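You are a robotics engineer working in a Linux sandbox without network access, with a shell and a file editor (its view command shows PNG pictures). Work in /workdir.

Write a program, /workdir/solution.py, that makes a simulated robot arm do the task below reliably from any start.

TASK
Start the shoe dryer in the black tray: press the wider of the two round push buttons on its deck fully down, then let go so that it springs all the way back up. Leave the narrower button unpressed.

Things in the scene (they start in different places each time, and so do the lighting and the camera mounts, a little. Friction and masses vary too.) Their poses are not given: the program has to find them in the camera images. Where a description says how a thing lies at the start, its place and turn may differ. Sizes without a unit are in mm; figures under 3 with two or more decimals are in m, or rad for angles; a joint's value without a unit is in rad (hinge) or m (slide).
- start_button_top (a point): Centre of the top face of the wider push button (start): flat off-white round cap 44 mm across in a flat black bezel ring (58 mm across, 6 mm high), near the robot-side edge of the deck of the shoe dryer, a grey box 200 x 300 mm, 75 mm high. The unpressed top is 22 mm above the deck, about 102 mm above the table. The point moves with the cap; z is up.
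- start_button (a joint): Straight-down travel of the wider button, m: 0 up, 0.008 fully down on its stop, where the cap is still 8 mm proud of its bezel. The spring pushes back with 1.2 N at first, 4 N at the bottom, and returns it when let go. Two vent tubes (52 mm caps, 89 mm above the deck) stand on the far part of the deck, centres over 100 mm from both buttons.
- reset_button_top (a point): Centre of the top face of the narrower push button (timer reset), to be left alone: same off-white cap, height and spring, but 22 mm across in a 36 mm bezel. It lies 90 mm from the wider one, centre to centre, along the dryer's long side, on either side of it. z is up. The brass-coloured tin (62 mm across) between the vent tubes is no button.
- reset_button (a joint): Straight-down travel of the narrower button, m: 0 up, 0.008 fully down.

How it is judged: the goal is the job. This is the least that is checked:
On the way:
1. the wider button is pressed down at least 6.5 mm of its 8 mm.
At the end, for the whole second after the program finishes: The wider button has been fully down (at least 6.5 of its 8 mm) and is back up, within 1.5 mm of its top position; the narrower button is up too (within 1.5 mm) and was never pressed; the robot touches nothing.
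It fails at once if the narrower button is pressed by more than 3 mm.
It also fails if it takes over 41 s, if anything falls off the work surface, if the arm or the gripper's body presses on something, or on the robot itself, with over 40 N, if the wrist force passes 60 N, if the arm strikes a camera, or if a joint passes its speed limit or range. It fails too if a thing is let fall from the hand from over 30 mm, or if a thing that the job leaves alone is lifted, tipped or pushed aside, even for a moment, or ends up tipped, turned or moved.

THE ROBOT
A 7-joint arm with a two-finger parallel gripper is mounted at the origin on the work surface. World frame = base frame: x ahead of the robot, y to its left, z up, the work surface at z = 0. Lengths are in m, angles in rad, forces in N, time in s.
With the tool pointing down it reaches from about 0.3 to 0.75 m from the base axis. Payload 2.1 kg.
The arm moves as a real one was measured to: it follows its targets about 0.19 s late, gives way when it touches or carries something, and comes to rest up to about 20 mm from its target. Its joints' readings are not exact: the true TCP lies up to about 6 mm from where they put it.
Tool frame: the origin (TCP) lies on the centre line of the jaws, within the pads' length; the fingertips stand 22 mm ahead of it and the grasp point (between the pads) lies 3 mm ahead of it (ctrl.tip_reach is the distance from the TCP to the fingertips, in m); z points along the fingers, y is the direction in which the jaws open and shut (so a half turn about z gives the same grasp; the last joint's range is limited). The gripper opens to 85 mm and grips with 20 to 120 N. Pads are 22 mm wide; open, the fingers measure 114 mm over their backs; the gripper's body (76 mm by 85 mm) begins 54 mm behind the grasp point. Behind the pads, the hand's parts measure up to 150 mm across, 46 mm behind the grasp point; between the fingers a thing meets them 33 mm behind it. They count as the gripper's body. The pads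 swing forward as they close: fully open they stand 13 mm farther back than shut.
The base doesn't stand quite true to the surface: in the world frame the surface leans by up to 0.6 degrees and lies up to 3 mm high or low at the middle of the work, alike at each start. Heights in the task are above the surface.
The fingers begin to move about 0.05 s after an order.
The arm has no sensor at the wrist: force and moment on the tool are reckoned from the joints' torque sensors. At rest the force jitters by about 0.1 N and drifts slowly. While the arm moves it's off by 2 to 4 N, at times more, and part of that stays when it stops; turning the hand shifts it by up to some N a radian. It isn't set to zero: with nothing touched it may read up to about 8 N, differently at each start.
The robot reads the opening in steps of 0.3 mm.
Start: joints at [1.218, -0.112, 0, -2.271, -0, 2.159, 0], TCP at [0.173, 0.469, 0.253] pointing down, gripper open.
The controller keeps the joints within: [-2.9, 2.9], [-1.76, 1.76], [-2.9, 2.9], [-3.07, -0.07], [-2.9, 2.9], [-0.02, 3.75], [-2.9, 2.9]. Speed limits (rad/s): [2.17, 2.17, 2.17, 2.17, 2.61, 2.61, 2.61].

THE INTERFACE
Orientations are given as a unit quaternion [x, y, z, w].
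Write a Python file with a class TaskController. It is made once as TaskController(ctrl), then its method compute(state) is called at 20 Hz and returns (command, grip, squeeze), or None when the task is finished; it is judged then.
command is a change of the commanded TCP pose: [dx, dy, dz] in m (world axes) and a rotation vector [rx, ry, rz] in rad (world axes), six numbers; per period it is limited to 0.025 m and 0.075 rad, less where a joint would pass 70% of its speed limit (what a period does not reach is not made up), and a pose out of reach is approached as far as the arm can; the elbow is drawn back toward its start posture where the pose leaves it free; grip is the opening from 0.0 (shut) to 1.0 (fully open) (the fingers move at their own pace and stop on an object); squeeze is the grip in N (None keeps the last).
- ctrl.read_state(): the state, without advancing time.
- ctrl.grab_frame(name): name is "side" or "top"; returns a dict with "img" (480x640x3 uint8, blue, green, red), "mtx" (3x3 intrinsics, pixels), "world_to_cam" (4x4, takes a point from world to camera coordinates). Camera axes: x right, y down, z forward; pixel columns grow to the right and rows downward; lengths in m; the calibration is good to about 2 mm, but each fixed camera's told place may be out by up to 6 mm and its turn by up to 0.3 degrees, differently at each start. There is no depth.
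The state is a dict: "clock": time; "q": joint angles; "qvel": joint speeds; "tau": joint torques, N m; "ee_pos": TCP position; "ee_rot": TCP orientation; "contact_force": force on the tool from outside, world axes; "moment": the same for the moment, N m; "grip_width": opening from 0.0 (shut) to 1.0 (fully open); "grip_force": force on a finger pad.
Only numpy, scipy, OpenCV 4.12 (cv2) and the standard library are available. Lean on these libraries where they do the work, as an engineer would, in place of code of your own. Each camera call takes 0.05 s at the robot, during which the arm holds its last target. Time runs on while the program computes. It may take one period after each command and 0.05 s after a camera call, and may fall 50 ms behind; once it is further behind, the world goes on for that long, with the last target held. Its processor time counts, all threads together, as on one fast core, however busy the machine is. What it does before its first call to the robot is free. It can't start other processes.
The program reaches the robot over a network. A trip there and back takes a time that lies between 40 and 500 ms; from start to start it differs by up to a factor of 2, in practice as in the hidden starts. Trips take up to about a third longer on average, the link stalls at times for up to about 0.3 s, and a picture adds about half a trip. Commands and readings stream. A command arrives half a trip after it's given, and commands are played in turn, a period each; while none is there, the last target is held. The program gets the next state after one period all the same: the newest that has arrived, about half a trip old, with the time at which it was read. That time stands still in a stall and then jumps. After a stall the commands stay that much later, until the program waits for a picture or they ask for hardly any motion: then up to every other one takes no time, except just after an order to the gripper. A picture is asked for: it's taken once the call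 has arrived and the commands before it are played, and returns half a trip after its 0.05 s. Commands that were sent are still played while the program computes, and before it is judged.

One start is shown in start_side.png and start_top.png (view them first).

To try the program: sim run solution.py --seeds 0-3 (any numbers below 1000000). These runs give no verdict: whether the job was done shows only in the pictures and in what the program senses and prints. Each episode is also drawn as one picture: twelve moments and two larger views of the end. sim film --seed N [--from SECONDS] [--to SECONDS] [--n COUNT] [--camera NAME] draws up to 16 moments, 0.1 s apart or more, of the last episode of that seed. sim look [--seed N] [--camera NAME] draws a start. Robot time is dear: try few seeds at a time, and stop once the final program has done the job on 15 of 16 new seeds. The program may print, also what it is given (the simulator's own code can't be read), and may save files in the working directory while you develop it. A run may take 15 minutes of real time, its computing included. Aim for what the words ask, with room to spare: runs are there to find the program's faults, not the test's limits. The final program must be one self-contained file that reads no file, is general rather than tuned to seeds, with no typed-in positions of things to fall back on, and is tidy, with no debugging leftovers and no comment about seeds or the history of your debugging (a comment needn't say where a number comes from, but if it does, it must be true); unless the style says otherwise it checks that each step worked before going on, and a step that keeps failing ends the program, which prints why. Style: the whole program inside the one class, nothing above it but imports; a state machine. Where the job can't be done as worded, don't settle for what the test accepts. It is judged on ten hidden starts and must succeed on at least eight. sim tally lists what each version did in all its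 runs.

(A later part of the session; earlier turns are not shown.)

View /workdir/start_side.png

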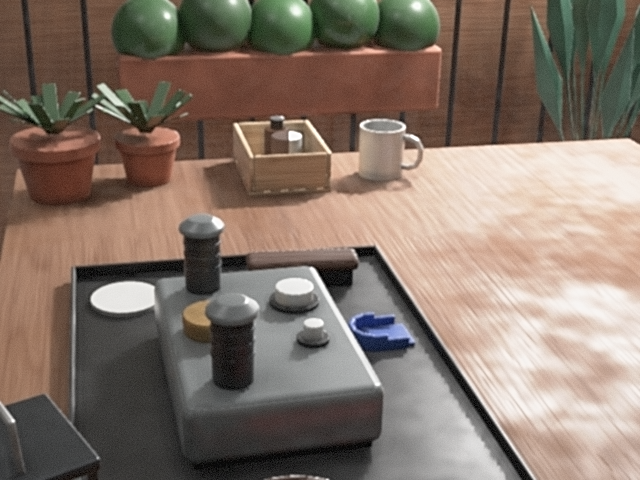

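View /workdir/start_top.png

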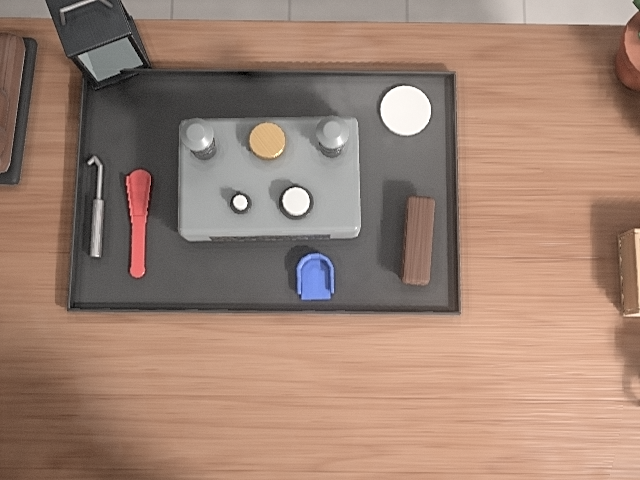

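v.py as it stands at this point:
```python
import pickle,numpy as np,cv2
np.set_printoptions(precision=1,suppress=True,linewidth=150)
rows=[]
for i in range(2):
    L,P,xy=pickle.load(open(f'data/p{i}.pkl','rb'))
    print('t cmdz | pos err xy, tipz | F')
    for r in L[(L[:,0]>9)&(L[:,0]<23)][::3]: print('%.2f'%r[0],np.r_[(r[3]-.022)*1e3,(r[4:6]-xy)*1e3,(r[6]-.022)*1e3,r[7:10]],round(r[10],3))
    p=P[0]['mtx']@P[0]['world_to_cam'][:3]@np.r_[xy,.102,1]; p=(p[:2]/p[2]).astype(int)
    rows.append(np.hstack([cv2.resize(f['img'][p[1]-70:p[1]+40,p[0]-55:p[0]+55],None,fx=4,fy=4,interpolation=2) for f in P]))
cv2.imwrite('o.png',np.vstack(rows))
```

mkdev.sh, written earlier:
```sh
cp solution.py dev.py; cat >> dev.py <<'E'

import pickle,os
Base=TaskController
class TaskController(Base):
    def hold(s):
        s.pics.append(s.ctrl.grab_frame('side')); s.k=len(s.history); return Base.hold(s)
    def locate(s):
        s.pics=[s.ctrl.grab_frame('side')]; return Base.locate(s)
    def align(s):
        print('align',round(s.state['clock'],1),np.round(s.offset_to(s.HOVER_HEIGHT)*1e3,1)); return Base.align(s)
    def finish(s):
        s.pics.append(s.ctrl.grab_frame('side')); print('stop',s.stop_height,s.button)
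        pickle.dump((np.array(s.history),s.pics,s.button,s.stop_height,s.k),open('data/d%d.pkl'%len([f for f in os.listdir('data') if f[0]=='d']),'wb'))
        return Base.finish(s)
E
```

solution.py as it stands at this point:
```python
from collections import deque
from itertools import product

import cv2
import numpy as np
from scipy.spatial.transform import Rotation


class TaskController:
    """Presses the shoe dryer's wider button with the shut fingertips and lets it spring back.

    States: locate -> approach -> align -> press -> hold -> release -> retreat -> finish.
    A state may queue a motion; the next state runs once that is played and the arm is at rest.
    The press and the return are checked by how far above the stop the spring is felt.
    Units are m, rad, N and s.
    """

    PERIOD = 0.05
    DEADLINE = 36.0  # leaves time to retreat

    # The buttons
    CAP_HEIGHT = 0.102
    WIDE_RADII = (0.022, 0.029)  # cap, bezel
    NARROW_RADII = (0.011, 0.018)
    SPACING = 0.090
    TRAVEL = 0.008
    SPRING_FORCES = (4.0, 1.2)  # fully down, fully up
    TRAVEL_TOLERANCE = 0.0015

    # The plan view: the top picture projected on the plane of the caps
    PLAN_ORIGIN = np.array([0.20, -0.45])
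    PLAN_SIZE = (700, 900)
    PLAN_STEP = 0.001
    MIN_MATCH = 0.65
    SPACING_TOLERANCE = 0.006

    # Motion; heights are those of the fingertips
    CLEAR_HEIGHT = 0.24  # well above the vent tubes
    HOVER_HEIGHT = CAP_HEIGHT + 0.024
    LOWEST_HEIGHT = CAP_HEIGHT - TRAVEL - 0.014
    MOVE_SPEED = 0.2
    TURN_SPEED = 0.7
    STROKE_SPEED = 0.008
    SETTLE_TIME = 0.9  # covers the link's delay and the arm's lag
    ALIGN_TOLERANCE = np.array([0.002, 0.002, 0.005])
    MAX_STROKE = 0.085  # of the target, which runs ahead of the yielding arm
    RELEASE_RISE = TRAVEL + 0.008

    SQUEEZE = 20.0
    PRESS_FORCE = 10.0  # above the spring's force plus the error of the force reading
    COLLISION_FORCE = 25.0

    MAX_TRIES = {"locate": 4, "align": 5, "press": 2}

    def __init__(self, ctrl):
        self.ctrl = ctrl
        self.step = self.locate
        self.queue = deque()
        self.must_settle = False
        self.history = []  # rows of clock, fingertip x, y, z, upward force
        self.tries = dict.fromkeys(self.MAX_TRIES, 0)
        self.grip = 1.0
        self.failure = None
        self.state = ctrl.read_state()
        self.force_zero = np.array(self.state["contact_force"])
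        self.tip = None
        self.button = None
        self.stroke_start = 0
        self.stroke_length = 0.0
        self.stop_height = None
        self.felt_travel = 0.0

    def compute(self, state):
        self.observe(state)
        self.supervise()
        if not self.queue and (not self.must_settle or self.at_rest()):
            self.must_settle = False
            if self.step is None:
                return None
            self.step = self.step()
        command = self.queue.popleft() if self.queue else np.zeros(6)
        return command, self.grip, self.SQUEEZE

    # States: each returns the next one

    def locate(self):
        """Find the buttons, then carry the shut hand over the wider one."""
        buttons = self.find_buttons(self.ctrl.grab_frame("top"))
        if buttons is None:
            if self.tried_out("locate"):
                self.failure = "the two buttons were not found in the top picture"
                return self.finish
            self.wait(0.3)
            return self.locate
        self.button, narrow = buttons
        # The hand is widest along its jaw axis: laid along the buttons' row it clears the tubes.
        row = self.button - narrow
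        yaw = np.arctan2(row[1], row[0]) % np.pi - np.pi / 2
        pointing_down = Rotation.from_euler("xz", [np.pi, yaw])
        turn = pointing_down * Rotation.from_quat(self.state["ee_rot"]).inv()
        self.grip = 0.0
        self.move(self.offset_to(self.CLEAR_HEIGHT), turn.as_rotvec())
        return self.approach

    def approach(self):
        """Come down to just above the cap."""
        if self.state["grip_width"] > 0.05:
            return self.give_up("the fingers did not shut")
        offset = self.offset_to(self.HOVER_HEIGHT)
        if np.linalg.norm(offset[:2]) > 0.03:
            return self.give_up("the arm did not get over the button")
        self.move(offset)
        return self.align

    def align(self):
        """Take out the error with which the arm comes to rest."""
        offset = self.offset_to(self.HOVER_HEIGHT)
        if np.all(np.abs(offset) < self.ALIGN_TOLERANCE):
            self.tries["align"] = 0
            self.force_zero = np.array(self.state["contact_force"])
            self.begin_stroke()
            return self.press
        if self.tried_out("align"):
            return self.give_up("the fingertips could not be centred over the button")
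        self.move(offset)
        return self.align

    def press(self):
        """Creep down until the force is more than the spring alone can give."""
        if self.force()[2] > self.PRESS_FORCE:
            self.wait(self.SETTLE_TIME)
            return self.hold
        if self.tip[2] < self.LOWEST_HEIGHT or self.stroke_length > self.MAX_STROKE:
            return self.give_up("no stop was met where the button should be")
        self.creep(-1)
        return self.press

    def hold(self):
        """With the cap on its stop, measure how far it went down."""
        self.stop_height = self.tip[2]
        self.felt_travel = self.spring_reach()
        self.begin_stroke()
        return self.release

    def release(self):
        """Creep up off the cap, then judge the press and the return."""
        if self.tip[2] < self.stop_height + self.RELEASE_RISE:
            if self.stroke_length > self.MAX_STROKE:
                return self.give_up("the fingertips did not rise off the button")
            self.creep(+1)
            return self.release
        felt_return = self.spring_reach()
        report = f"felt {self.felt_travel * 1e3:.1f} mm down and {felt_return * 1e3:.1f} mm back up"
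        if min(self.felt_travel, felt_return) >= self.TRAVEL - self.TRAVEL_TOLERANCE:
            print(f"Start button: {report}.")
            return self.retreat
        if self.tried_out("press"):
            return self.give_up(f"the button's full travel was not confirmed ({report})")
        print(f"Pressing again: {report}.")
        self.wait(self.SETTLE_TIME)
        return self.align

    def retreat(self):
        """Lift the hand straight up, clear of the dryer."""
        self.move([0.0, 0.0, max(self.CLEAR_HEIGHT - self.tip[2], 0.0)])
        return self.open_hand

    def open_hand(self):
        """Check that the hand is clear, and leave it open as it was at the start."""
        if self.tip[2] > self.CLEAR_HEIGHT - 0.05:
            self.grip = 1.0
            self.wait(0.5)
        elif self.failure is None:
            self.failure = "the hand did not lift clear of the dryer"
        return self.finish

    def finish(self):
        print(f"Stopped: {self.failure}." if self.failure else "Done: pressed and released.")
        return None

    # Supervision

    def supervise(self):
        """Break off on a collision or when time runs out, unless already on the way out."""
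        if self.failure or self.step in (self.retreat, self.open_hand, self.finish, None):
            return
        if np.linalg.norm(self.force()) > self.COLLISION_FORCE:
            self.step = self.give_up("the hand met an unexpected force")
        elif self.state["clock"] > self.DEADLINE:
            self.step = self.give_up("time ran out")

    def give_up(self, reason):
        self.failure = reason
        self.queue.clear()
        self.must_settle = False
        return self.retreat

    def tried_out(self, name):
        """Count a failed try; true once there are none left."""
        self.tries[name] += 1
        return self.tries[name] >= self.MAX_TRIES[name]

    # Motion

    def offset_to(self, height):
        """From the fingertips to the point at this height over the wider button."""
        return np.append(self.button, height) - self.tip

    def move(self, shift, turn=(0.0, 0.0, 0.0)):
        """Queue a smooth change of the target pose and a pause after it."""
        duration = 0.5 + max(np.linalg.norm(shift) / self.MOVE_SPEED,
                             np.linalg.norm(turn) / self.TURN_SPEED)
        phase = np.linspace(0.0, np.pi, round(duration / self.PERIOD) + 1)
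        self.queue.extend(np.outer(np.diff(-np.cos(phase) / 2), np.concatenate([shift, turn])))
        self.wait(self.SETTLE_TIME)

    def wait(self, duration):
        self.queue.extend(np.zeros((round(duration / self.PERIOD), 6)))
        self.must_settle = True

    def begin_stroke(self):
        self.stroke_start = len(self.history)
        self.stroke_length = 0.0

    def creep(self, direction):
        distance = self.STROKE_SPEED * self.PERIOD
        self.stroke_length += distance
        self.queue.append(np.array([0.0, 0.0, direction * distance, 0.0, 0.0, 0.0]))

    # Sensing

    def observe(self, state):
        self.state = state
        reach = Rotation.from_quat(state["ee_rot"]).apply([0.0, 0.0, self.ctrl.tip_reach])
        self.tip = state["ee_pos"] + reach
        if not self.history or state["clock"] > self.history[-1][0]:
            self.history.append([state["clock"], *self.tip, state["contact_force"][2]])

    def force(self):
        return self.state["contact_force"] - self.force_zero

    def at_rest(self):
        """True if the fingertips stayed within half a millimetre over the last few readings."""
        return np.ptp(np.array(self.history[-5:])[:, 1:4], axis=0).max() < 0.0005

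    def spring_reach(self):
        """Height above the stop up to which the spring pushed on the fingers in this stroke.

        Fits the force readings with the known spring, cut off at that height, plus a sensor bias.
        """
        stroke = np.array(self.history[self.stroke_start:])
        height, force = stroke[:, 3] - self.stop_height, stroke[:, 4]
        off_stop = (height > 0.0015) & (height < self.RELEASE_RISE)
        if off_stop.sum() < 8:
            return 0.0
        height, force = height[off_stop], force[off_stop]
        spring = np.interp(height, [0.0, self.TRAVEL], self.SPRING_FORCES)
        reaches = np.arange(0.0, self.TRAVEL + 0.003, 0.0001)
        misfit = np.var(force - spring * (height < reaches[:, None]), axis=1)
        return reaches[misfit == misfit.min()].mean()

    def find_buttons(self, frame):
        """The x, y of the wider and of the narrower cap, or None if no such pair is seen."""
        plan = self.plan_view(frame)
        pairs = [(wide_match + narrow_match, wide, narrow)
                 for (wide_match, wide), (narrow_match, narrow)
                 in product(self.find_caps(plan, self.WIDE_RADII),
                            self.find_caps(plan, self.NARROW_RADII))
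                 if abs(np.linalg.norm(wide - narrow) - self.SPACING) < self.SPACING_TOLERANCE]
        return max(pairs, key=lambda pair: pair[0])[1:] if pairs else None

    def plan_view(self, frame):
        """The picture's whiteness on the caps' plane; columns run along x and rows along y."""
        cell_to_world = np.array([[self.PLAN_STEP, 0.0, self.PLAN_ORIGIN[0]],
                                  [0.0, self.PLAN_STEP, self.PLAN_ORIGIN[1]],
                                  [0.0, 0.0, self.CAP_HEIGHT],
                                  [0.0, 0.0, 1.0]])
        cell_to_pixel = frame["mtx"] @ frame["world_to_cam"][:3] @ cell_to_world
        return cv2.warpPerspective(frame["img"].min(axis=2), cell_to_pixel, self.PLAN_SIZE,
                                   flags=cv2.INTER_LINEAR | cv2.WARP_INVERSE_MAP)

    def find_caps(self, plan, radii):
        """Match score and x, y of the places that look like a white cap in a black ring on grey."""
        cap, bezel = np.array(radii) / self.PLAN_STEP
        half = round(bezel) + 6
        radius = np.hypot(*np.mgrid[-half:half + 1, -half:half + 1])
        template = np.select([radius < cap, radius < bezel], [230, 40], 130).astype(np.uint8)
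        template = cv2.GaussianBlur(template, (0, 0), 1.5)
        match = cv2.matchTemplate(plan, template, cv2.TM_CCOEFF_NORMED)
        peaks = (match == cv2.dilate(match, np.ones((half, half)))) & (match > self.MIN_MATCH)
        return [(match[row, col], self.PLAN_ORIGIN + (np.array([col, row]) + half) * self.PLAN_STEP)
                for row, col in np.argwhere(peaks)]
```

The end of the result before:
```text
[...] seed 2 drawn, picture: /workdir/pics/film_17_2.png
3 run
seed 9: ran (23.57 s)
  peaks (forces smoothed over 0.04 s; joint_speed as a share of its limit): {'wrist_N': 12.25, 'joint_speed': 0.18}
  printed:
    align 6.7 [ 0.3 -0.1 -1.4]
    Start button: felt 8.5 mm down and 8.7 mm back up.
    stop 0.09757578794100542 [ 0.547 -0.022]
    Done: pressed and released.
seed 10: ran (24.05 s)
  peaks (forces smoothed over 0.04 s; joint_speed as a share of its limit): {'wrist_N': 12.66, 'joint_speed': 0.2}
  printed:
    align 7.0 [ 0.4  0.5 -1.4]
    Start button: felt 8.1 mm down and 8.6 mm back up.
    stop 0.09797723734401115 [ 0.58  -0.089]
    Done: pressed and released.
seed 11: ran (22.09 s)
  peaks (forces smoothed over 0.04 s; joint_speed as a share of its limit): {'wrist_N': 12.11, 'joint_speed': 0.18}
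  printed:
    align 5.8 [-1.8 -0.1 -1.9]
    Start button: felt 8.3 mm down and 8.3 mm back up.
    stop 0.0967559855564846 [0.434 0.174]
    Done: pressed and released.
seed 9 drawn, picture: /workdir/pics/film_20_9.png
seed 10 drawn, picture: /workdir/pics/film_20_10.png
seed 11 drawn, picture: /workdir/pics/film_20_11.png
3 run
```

```bash
cd /workdir; cat > v.py <<'E'
import pickle,numpy as np,cv2,sys
np.set_printoptions(precision=1,suppress=True,linewidth=170)
rows=[]
for i in map(int,sys.argv[1:]):
    H,P,xy,zs,k=pickle.load(open(f'data/d{i}.pkl','rb'))
    for h in(H[:k],H[k:]):
        z=(h[:,3]-zs)*1e3; print(i,np.array([h[(z>=a)&(z<a+1),4].mean() for a in range(1,22)]))
    p=P[0]['mtx']@P[0]['world_to_cam'][:3]@np.r_[xy,.102,1]; p=(p[:2]/p[2]).astype(int)
    rows.append(np.vstack([cv2.resize(f['img'][p[1]-45:p[1]+40,p[0]-45:p[0]+45],None,fx=3,fy=3,interpolation=2) for f in P]))
cv2.imwrite('o.png',np.hstack(rows))
E
python3 v.py 0 1 2 3 4 5 2>/dev/null
```

View /workdir/o.png

View /workdir/pics/film_17_1.png

```text
0 [4.1 3.5 3.4 2.9 3.1 2.6 2.1 1.6 0.7 1.2 0.9 1.  1.  1.2 1.2 1.2 1.  1.  0.9 0.7 0.7]
0 [ 2.7  2.   1.5  1.4  1.2  0.8  0.7 -0.2 -0.6 -0.5 -1.  -0.9 -1.2 -1.1 -0.7 -1.  -0.9 -0.7 -1.  -0.9  nan]
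1 [ 1.9  2.3  1.7  1.2  0.9  0.7  0.2 -0.7 -1.4 -0.8 -1.3 -1.4 -1.4 -1.4 -1.5 -1.3 -1.1 -1.  -1.6 -1.8 -2. ]
1 [ 0.8  0.9  0.1 -0.7 -1.1 -0.9 -1.6 -3.1 -3.8 -3.5 -2.8 -2.9 -3.1 -3.1 -2.4 -2.7 -3.  -3.2 -3.6 -3.6  nan]
2 [ 2.5  1.8  1.   0.6  0.2 -0.2 -0.5 -0.6 -0.7 -0.6 -1.  -1.2 -1.8 -1.5 -1.4 -1.5 -1.6 -1.5 -1.4 -1.3 -1.3]
2 [ 1.5  0.7  0.1 -1.  -1.2 -1.3 -1.4 -1.6 -2.  -2.2 -2.3 -2.3  nan -2.7 -2.5 -2.9 -3.  -2.7 -3.  -3.4 -3.9]
3 [ 3.5  3.5  3.7  3.9  2.9  2.6  1.7  0.8  0.  -0.1 -0.4 -0.6 -0.8 -0.8 -0.4 -0.1 -0.2 -0.1 -0.4 -0.6  0.1]
3 [ 2.9  2.4  2.1  1.2  0.7  0.1 -0.4 -1.6 -1.9 -2.  -2.5 -2.7 -2.7 -2.6 -2.4 -2.2 -2.5 -2.8 -2.9 -2.8  nan]
4 [5.7 5.3 5.1 4.6 4.3 4.3 3.7 2.5 2.1 1.9 2.1 2.1 1.7 1.4 0.8 1.1 1.2 2.1 3.  3.1 2.8]
4 [4.8 3.8 3.4 2.9 2.4 2.3 1.8 0.7 0.7 0.5 1.1 0.9 0.7 0.6 0.9 0.8 0.9 1.3 0.9 0.3 nan]
5 [ 3.   3.1  2.8  2.1  1.9  1.5  0.9  0.6 -0.6 -0.1  0.3  0.1 -0.2 -0.3 -0.3  0.1 -0.6 -0.9 -0.5 -0.8 -1. ]
5 [ 2.7  1.8  0.9  1.2  1.4  1.3  1.  -0.2 -1.  -1.7 -1.3 -1.1 -1.1 -1.3 -1.8 -1.8 -1.4 -1.6 -1.6  nan -2. ]
```

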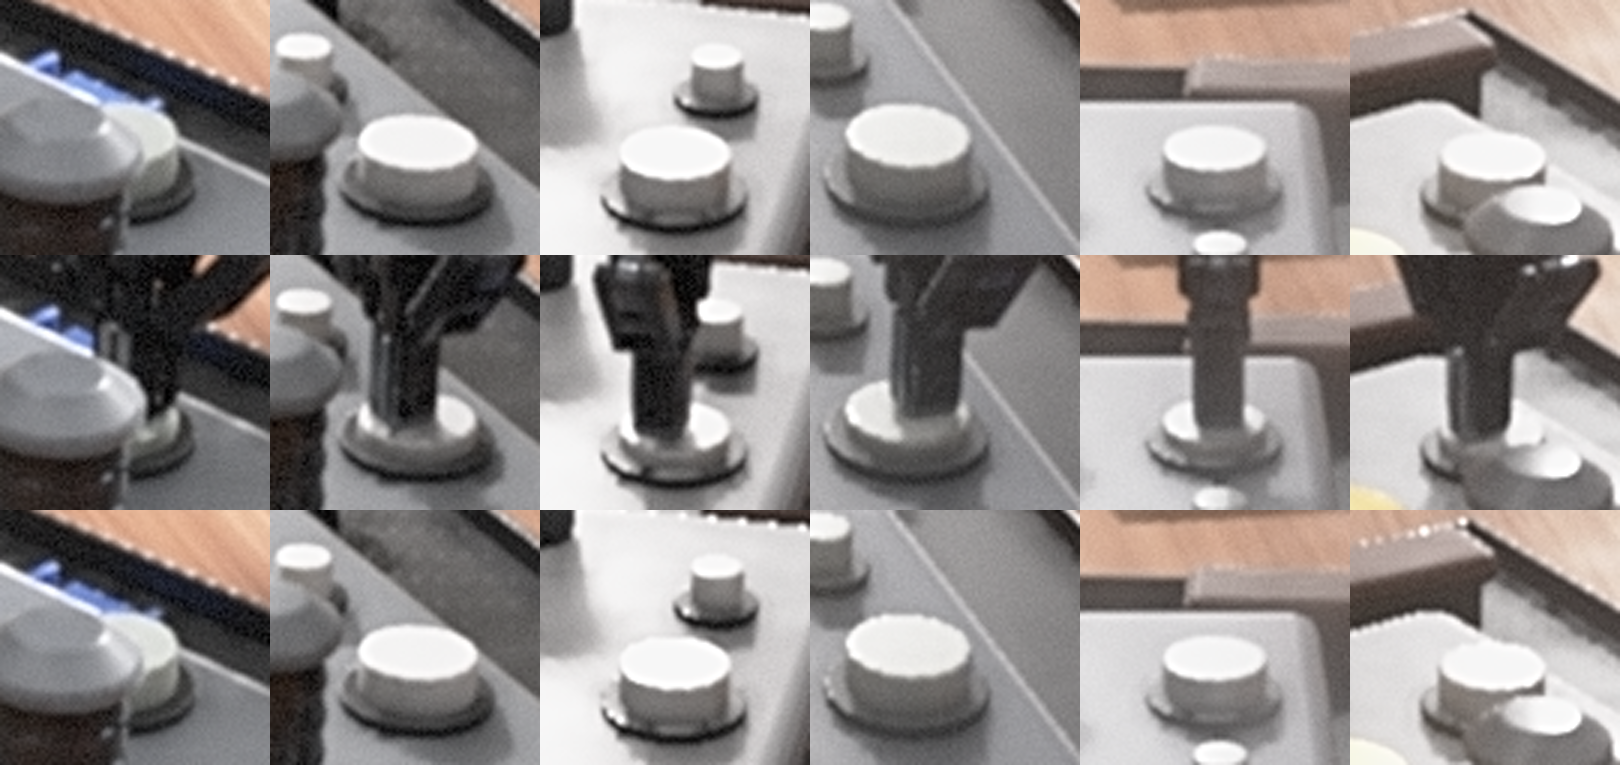

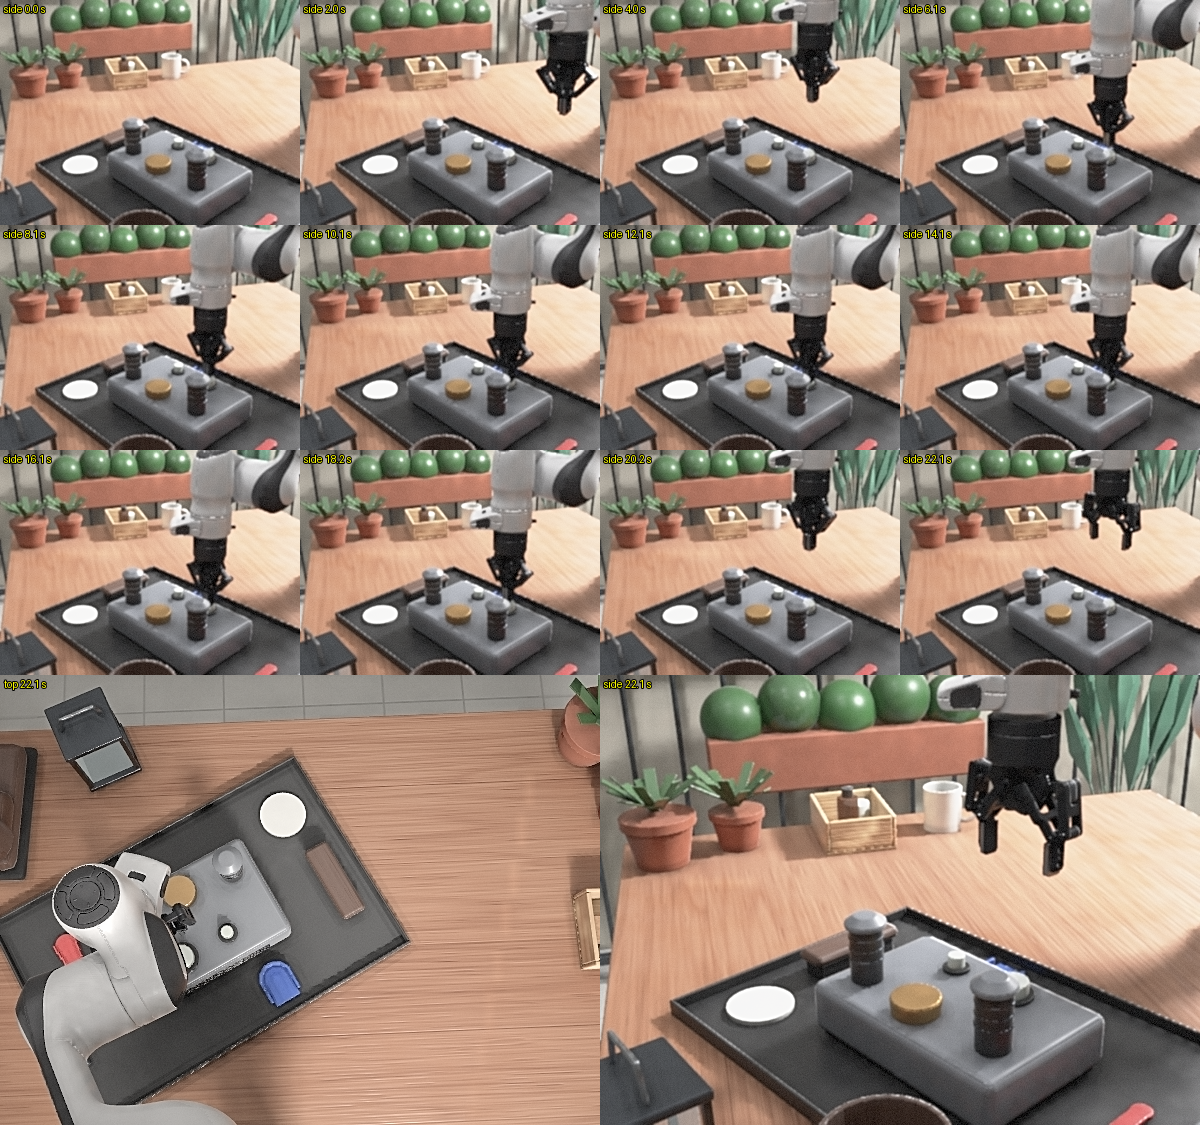

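```bash
cd /workdir; cat > e.py <<'E'
import pickle,numpy as np
np.set_printoptions(precision=1,suppress=True,linewidth=170)
S=[]
for i in range(6):
    H,P,xy,zs,k=pickle.load(open(f'data/d{i}.pkl','rb'))
    a=H[:k]; a=a[np.argmax(a[:,3]-zs<.017):]; b=H[k:]; b=b[:np.argmax(b[:,3]-zs>.016)]
    S+=[(a[:,3]-zs,a[:,4]),(b[:,3]-zs,b[:,4])]
def est(h,f,deg):
    m=(h>.0015)&(h<.016);h=h[m];f=f[m]
    sp=np.interp(h,[0,.008],[4,1.2]); r=np.arange(0,.011,.0001)
    mis=np.polyfit(h,(f-sp*(h<r[:,None])).T,deg,full=True)[1]
    return r[np.isclose(mis,mis.min())].mean()*1e3
for deg in(0,1):
    print(deg,'real',np.array([est(h,f,deg) for h,f in S]))
    for cut in(0,.004): print('  spring removed above',cut,np.array([est(h,f-np.interp(h,[0,.008],[4,1.2])*(h<.0084)*(h>cut),deg) for h,f in S]))
E
python3 e.py
```

```text
0 real [ 8.6  8.4  8.4  8.3 10.9  9.5  8.3  8.3  8.1  8.6  8.5  8.7]
  spring removed above 0 [ 0.8  0.9  0.8  0.9  0.8  0.8  0.8 10.8  0.8  0.9  0.8  0.9]
  spring removed above 0.004 [3.9 4.  3.9 4.  4.  4.1 7.7 4.  4.  4.  4.1 3.9]
1 real [ 8.6  8.4  8.4  8.3 10.9  9.5  8.3  8.3  8.1  8.6  8.5  8.7]
  spring removed above 0 [ 0.8  0.9  0.8  8.7  0.8  0.8  0.8 10.8  0.8  0.9  0.8  0.9]
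  spring removed above 0.004 [3.9 4.  3.9 4.  4.  4.1 3.9 4.  4.  4.  4.1 3.9]
```

```bash
cd /workdir; sed 's/TRAVEL_TOLERANCE = 0.0015/TRAVEL_TOLERANCE = -0.01/' solution.py > forced.py; sim run forced.py --seeds 10; for s in 100-103 104-107; do sim run solution.py --seeds $s; done
```

```text
seed 10: ran (40.04 s)
  peaks (forces smoothed over 0.04 s; joint_speed as a share of its limit): {'wrist_N': 12.68, 'joint_speed': 0.2}
  printed:
    Pressing again: felt 8.5 mm down and 8.5 mm back up.
    Stopped: time ran out.
seed 10 drawn, picture: /workdir/pics/film_21_10.png
1 run
seed 100: ran (24.02 s)
  peaks (forces smoothed over 0.04 s; joint_speed as a share of its limit): {'wrist_N': 13.58, 'joint_speed': 0.18}
  printed:
    Start button: felt 8.2 mm down and 8.7 mm back up.
    Done: pressed and released.
seed 101: ran (23.99 s)
  peaks (forces smoothed over 0.04 s; joint_speed as a share of its limit): {'wrist_N': 12.66, 'joint_speed': 0.19}
  printed:
    Start button: felt 9.2 mm down and 8.5 mm back up.
    Done: pressed and released.
seed 102: ran (22.81 s)
  peaks (forces smoothed over 0.04 s; joint_speed as a share of its limit): {'wrist_N': 12.38, 'joint_speed': 0.19}
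  printed:
    Start button: felt 8.5 mm down and 8.5 mm back up.
    Done: pressed and released.
seed 103: ran (23.48 s)
  peaks (forces smoothed over 0.04 s; joint_speed as a share of its limit): {'wrist_N': 12.32, 'joint_speed': 0.22}
  printed:
    Start button: felt 8.4 mm down and 8.6 mm back up.
    Done: pressed and released.
seed 100 drawn, picture: /workdir/pics/film_25_100.png
seed 101 drawn, picture: /workdir/pics/film_25_101.png
seed 102 drawn, picture: /workdir/pics/film_25_102.png
seed 103 drawn, picture: /workdir/pics/film_25_103.png
4 run
seed 104: ran (23.16 s)
  peaks (forces smoothed over 0.04 s; joint_speed as a share of its limit): {'wrist_N': 12.53, 'joint_speed': 0.17}
  printed:
    Start button: felt 8.5 mm down and 8.5 mm back up.
    Done: pressed and released.
seed 105: ran (23.56 s)
  peaks (forces smoothed over 0.04 s; joint_speed as a share of its limit): {'wrist_N': 13.38, 'joint_speed': 0.17}
  printed:
    Start button: felt 8.6 mm down and 8.7 mm back up.
    Done: pressed and released.
seed 106: ran (24.02 s)
  peaks (forces smoothed over 0.04 s; joint_speed as a share of its limit): {'wrist_N': 13.94, 'joint_speed': 0.2}
  printed:
    Start button: felt 8.5 mm down and 8.7 mm back up.
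    Done: pressed and released.
seed 107: ran (23.17 s)
  peaks (forces smoothed over 0.04 s; joint_speed as a share of its limit): {'wrist_N': 12.84, 'joint_speed': 0.2}
  printed:
    Start button: felt 8.6 mm down and 8.4 mm back up.
    Done: pressed and released.
seed 104 drawn, picture: /workdir/pics/film_29_104.png
seed 105 drawn, picture: /workdir/pics/film_29_105.png
seed 106 drawn, picture: /workdir/pics/film_29_106.png
seed 107 drawn, picture: /workdir/pics/film_29_107.png
4 run
```

```bash
cd /workdir; sed -i 's/STROKE_SPEED = 0.008/STROKE_SPEED = 0.010/; s/DEADLINE = 36.0/DEADLINE = 35.0/' solution.py; sed 's/TRAVEL_TOLERANCE = 0.0015/TRAVEL_TOLERANCE = -0.01/' solution.py > forced.py; sim run forced.py --seeds 10;  sim run solution.py --seeds 200-203
```

```text
seed 10: ran (37.59 s)
  peaks (forces smoothed over 0.04 s; joint_speed as a share of its limit): {'wrist_N': 13.7, 'joint_speed': 0.2}
  printed:
    Pressing again: felt 8.4 mm down and 8.6 mm back up.
    Stopped: the button's full travel was not confirmed (felt 8.3 mm down and 7.7 mm back up).
seed 10 drawn, picture: /workdir/pics/film_30_10.png
1 run
seed 200: ran (20.54 s)
  peaks (forces smoothed over 0.04 s; joint_speed as a share of its limit): {'wrist_N': 11.65, 'joint_speed': 0.19}
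  printed:
    Start button: felt 8.7 mm down and 8.5 mm back up.
    Done: pressed and released.
seed 201: ran (22.82 s)
  peaks (forces smoothed over 0.04 s; joint_speed as a share of its limit): {'wrist_N': 14.21, 'joint_speed': 0.19}
  printed:
    Start button: felt 8.7 mm down and 8.5 mm back up.
    Done: pressed and released.
seed 202: ran (23.41 s)
  peaks (forces smoothed over 0.04 s; joint_speed as a share of its limit): {'wrist_N': 12.25, 'joint_speed': 0.26}
  printed:
    Start button: felt 8.4 mm down and 8.5 mm back up.
    Done: pressed and released.
seed 203: ran (21.63 s)
  peaks (forces smoothed over 0.04 s; joint_speed as a share of its limit): {'wrist_N': 14.62, 'joint_speed': 0.18}
  printed:
    Start button: felt 8.7 mm down and 9.2 mm back up.
    Done: pressed and released.
seed 200 drawn, picture: /workdir/pics/film_34_200.png
seed 201 drawn, picture: /workdir/pics/film_34_201.png
seed 202 drawn, picture: /workdir/pics/film_34_202.png
seed 203 drawn, picture: /workdir/pics/film_34_203.png
4 run
```

```bash
cd /workdir; for s in 204-207 208-211 212-215; do sim run solution.py --seeds $s | grep -v drawn; done; sim tally; python3 -c "
import cv2,glob,numpy as np
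I=[cv2.imread(glob.glob(f'pics/film_*_{s}.png')[0]) for s in range(200,216)]
# per seed: start, mid-press, end
T=[np.hstack([i[0:225,0:300],i[225:450,600:900],i[450:675,900:1200]]) for i in I]
cv2.imwrite('o.png',np.vstack([np.hstack(T[k:k+2]) for k in range(0,16,2)]))"
```

View /workdir/o.png

```text
seed 204: ran (20.29 s)
  peaks (forces smoothed over 0.04 s; joint_speed as a share of its limit): {'wrist_N': 11.38, 'joint_speed': 0.19}
  printed:
    Start button: felt 8.1 mm down and 8.5 mm back up.
    Done: pressed and released.
seed 205: ran (24.02 s)
  peaks (forces smoothed over 0.04 s; joint_speed as a share of its limit): {'wrist_N': 15.61, 'joint_speed': 0.22}
  printed:
    Start button: felt 7.2 mm down and 9.2 mm back up.
    Done: pressed and released.
seed 206: ran (37.88 s)
  peaks (forces smoothed over 0.04 s; joint_speed as a share of its limit): {'wrist_N': 12.6, 'joint_speed': 0.19}
  printed:
    Pressing again: felt 8.7 mm down and 2.7 mm back up.
    Start button: felt 8.1 mm down and 8.7 mm back up.
    Done: pressed and released.
seed 207: ran (35.02 s)
  peaks (forces smoothed over 0.04 s; joint_speed as a share of its limit): {'wrist_N': 12.75, 'joint_speed': 0.18}
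  printed:
    Pressing again: felt 6.2 mm down and 10.4 mm back up.
    Start button: felt 8.3 mm down and 8.2 mm back up.
    Done: pressed and released.
4 run
seed 208: ran (22.18 s)
  peaks (forces smoothed over 0.04 s; joint_speed as a share of its limit): {'wrist_N': 13.2, 'joint_speed': 0.18}
  printed:
    Start button: felt 8.3 mm down and 8.7 mm back up.
    Done: pressed and released.
seed 209: ran (20.52 s)
  peaks (forces smoothed over 0.04 s; joint_speed as a share of its limit): {'wrist_N': 12.09, 'joint_speed': 0.2}
  printed:
    Start button: felt 8.4 mm down and 7.2 mm back up.
    Done: pressed and released.
seed 210: ran (21.17 s)
  peaks (forces smoothed over 0.04 s; joint_speed as a share of its limit): {'wrist_N': 14.32, 'joint_speed': 0.17}
  printed:
    Start button: felt 8.7 mm down and 8.7 mm back up.
    Done: pressed and released.
seed 211: ran (22.68 s)
  peaks (forces smoothed over 0.04 s; joint_speed as a share of its limit): {'wrist_N': 14.6, 'joint_speed': 0.22}
  printed:
    Start button: felt 8.4 mm down and 8.2 mm back up.
    Done: pressed and released.
4 run
seed 212: ran (21.16 s)
  peaks (forces smoothed over 0.04 s; joint_speed as a share of its limit): {'wrist_N': 12.8, 'joint_speed': 0.21}
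  printed:
    Start button: felt 8.7 mm down and 8.4 mm back up.
    Done: pressed and released.
seed 213: ran (20.65 s)
  peaks (forces smoothed over 0.04 s; joint_speed as a share of its limit): {'wrist_N': 12.47, 'joint_speed': 0.18}
  printed:
    Start button: felt 8.2 mm down and 8.4 mm back up.
    Done: pressed and released.
seed 214: ran (23.62 s)
  peaks (forces smoothed over 0.04 s; joint_speed as a share of its limit): {'wrist_N': 13.69, 'joint_speed': 0.23}
  printed:
    Start button: felt 8.3 mm down and 8.5 mm back up.
    Done: pressed and released.
seed 215: ran (36.59 s)
  peaks (forces smoothed over 0.04 s; joint_speed as a share of its limit): {'wrist_N': 12.14, 'joint_speed': 0.24}
  printed:
    Pressing again: felt 9.3 mm down and 6.0 mm back up.
    Start button: felt 8.5 mm down and 8.3 mm back up.
    Done: pressed and released.
4 run
version 1, cap.py: 12 runs, on seeds 0-11; peak wrist force 0 N, highest fall 0 mm, largest shift of a thing to be left alone 0 mm
version 2, probe.py: 2 runs, on seeds 3-4; peak wrist force 14 N, highest fall 0 mm, largest shift of a thing to be left alone 0 mm
version 3, dev.py: 6 runs, on seeds 0-2,9-11; peak wrist force 13 N, highest fall 0 mm, largest shift of a thing to be left alone 0 mm
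version 4, forced.py: 1 runs, on seeds 10; peak wrist force 13 N, highest fall 0 mm, largest shift of a thing to be left alone 0 mm
version 5, solution.py: 8 runs, on seeds 100-107; peak wrist force 14 N, highest fall 0 mm, largest shift of a thing to be left alone 0 mm
version 6, forced.py: 1 runs, on seeds 10; peak wrist force 14 N, highest fall 0 mm, largest shift of a thing to be left alone 0 mm
version 7, solution.py as it stands: 16 runs, on seeds 200-215; peak wrist force 16 N, highest fall 0 mm, largest shift of a thing to be left alone 0 mm
```

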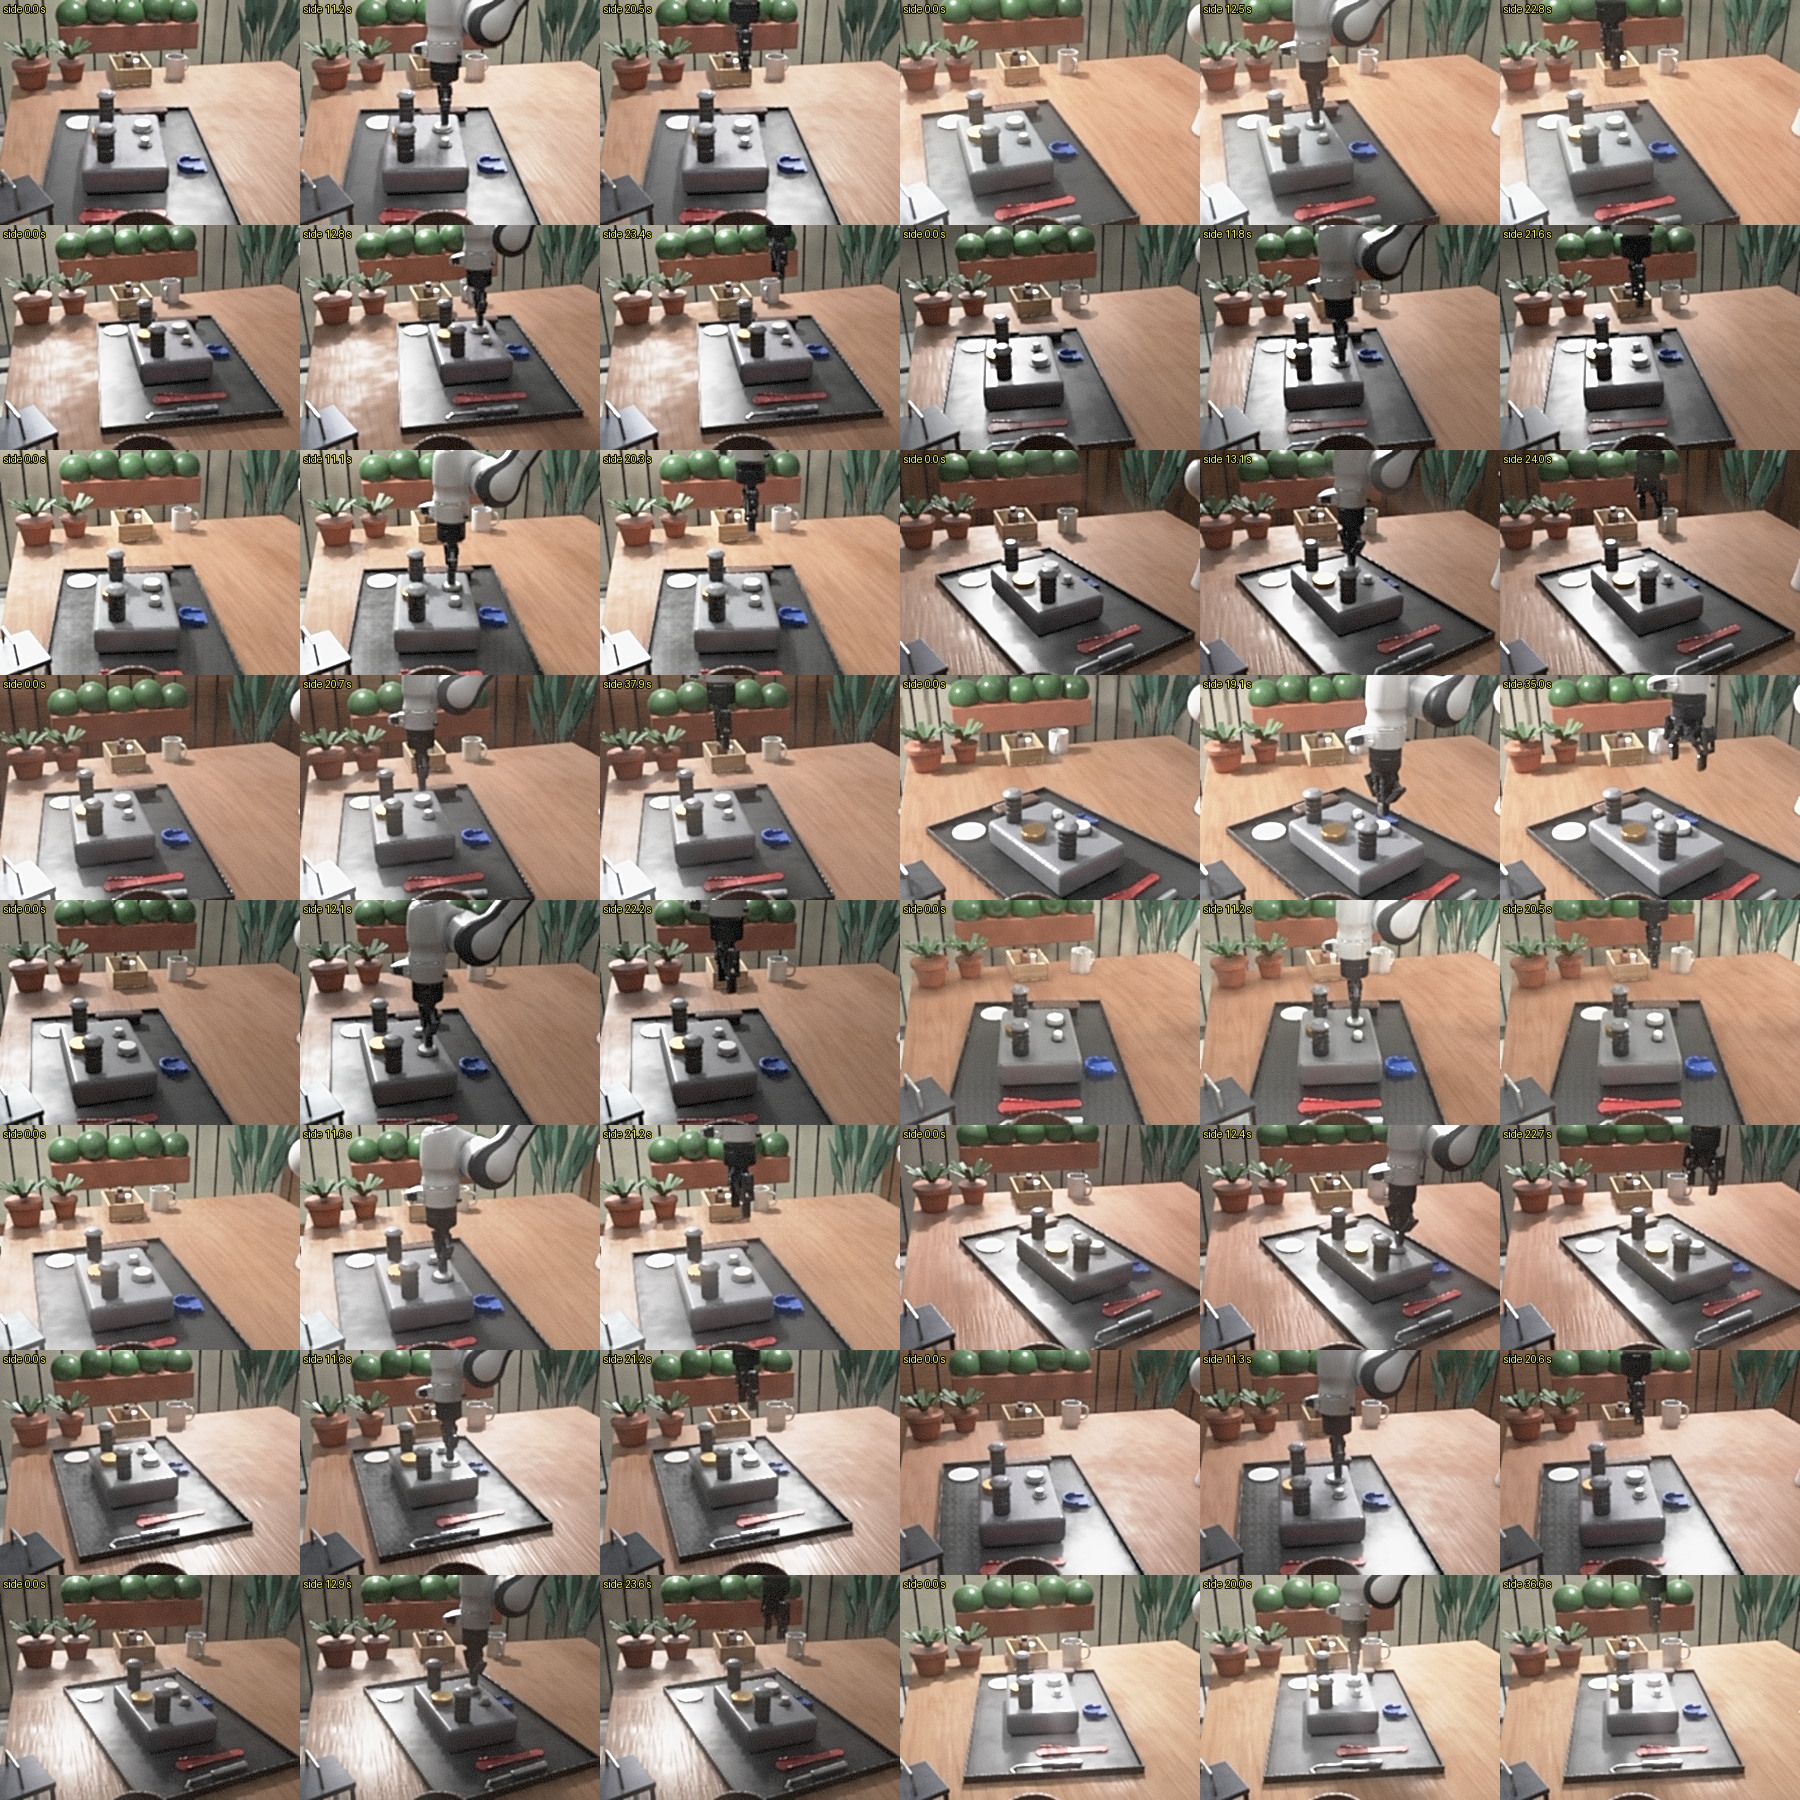

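```bash
cd /workdir; sim film --seed 206 --from 13 --to 21 --n 4 --camera side | tee /tmp/f; cp $(grep -o '/workdir/pics/[^ ]*png' /tmp/f) o.png; rm -f forced.py dev.py probe.py cap.py t.py e.py v.py mkdev.sh top.png side.png; rm -rf data __pycache__
```

View /workdir/o.png

```text
picture: /workdir/pics/part_0_206.png
```

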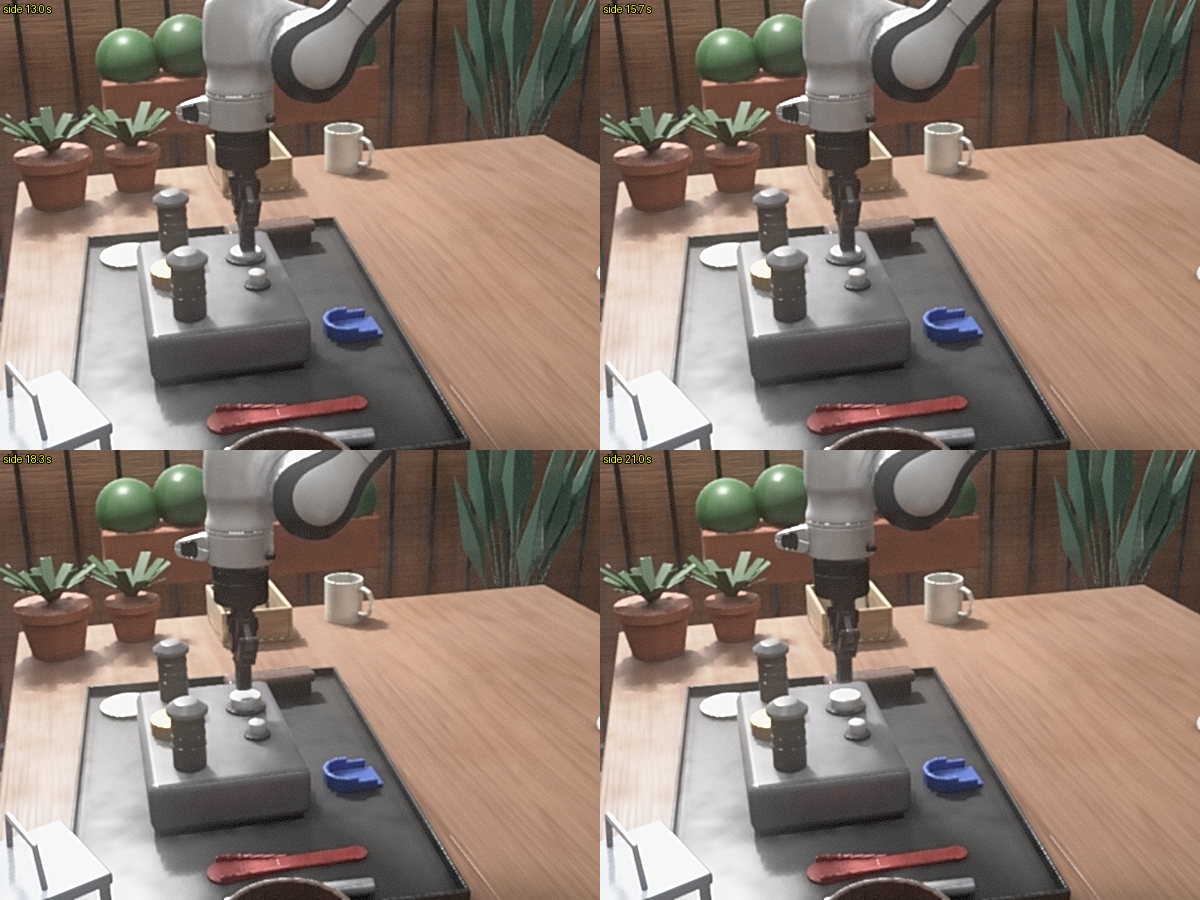

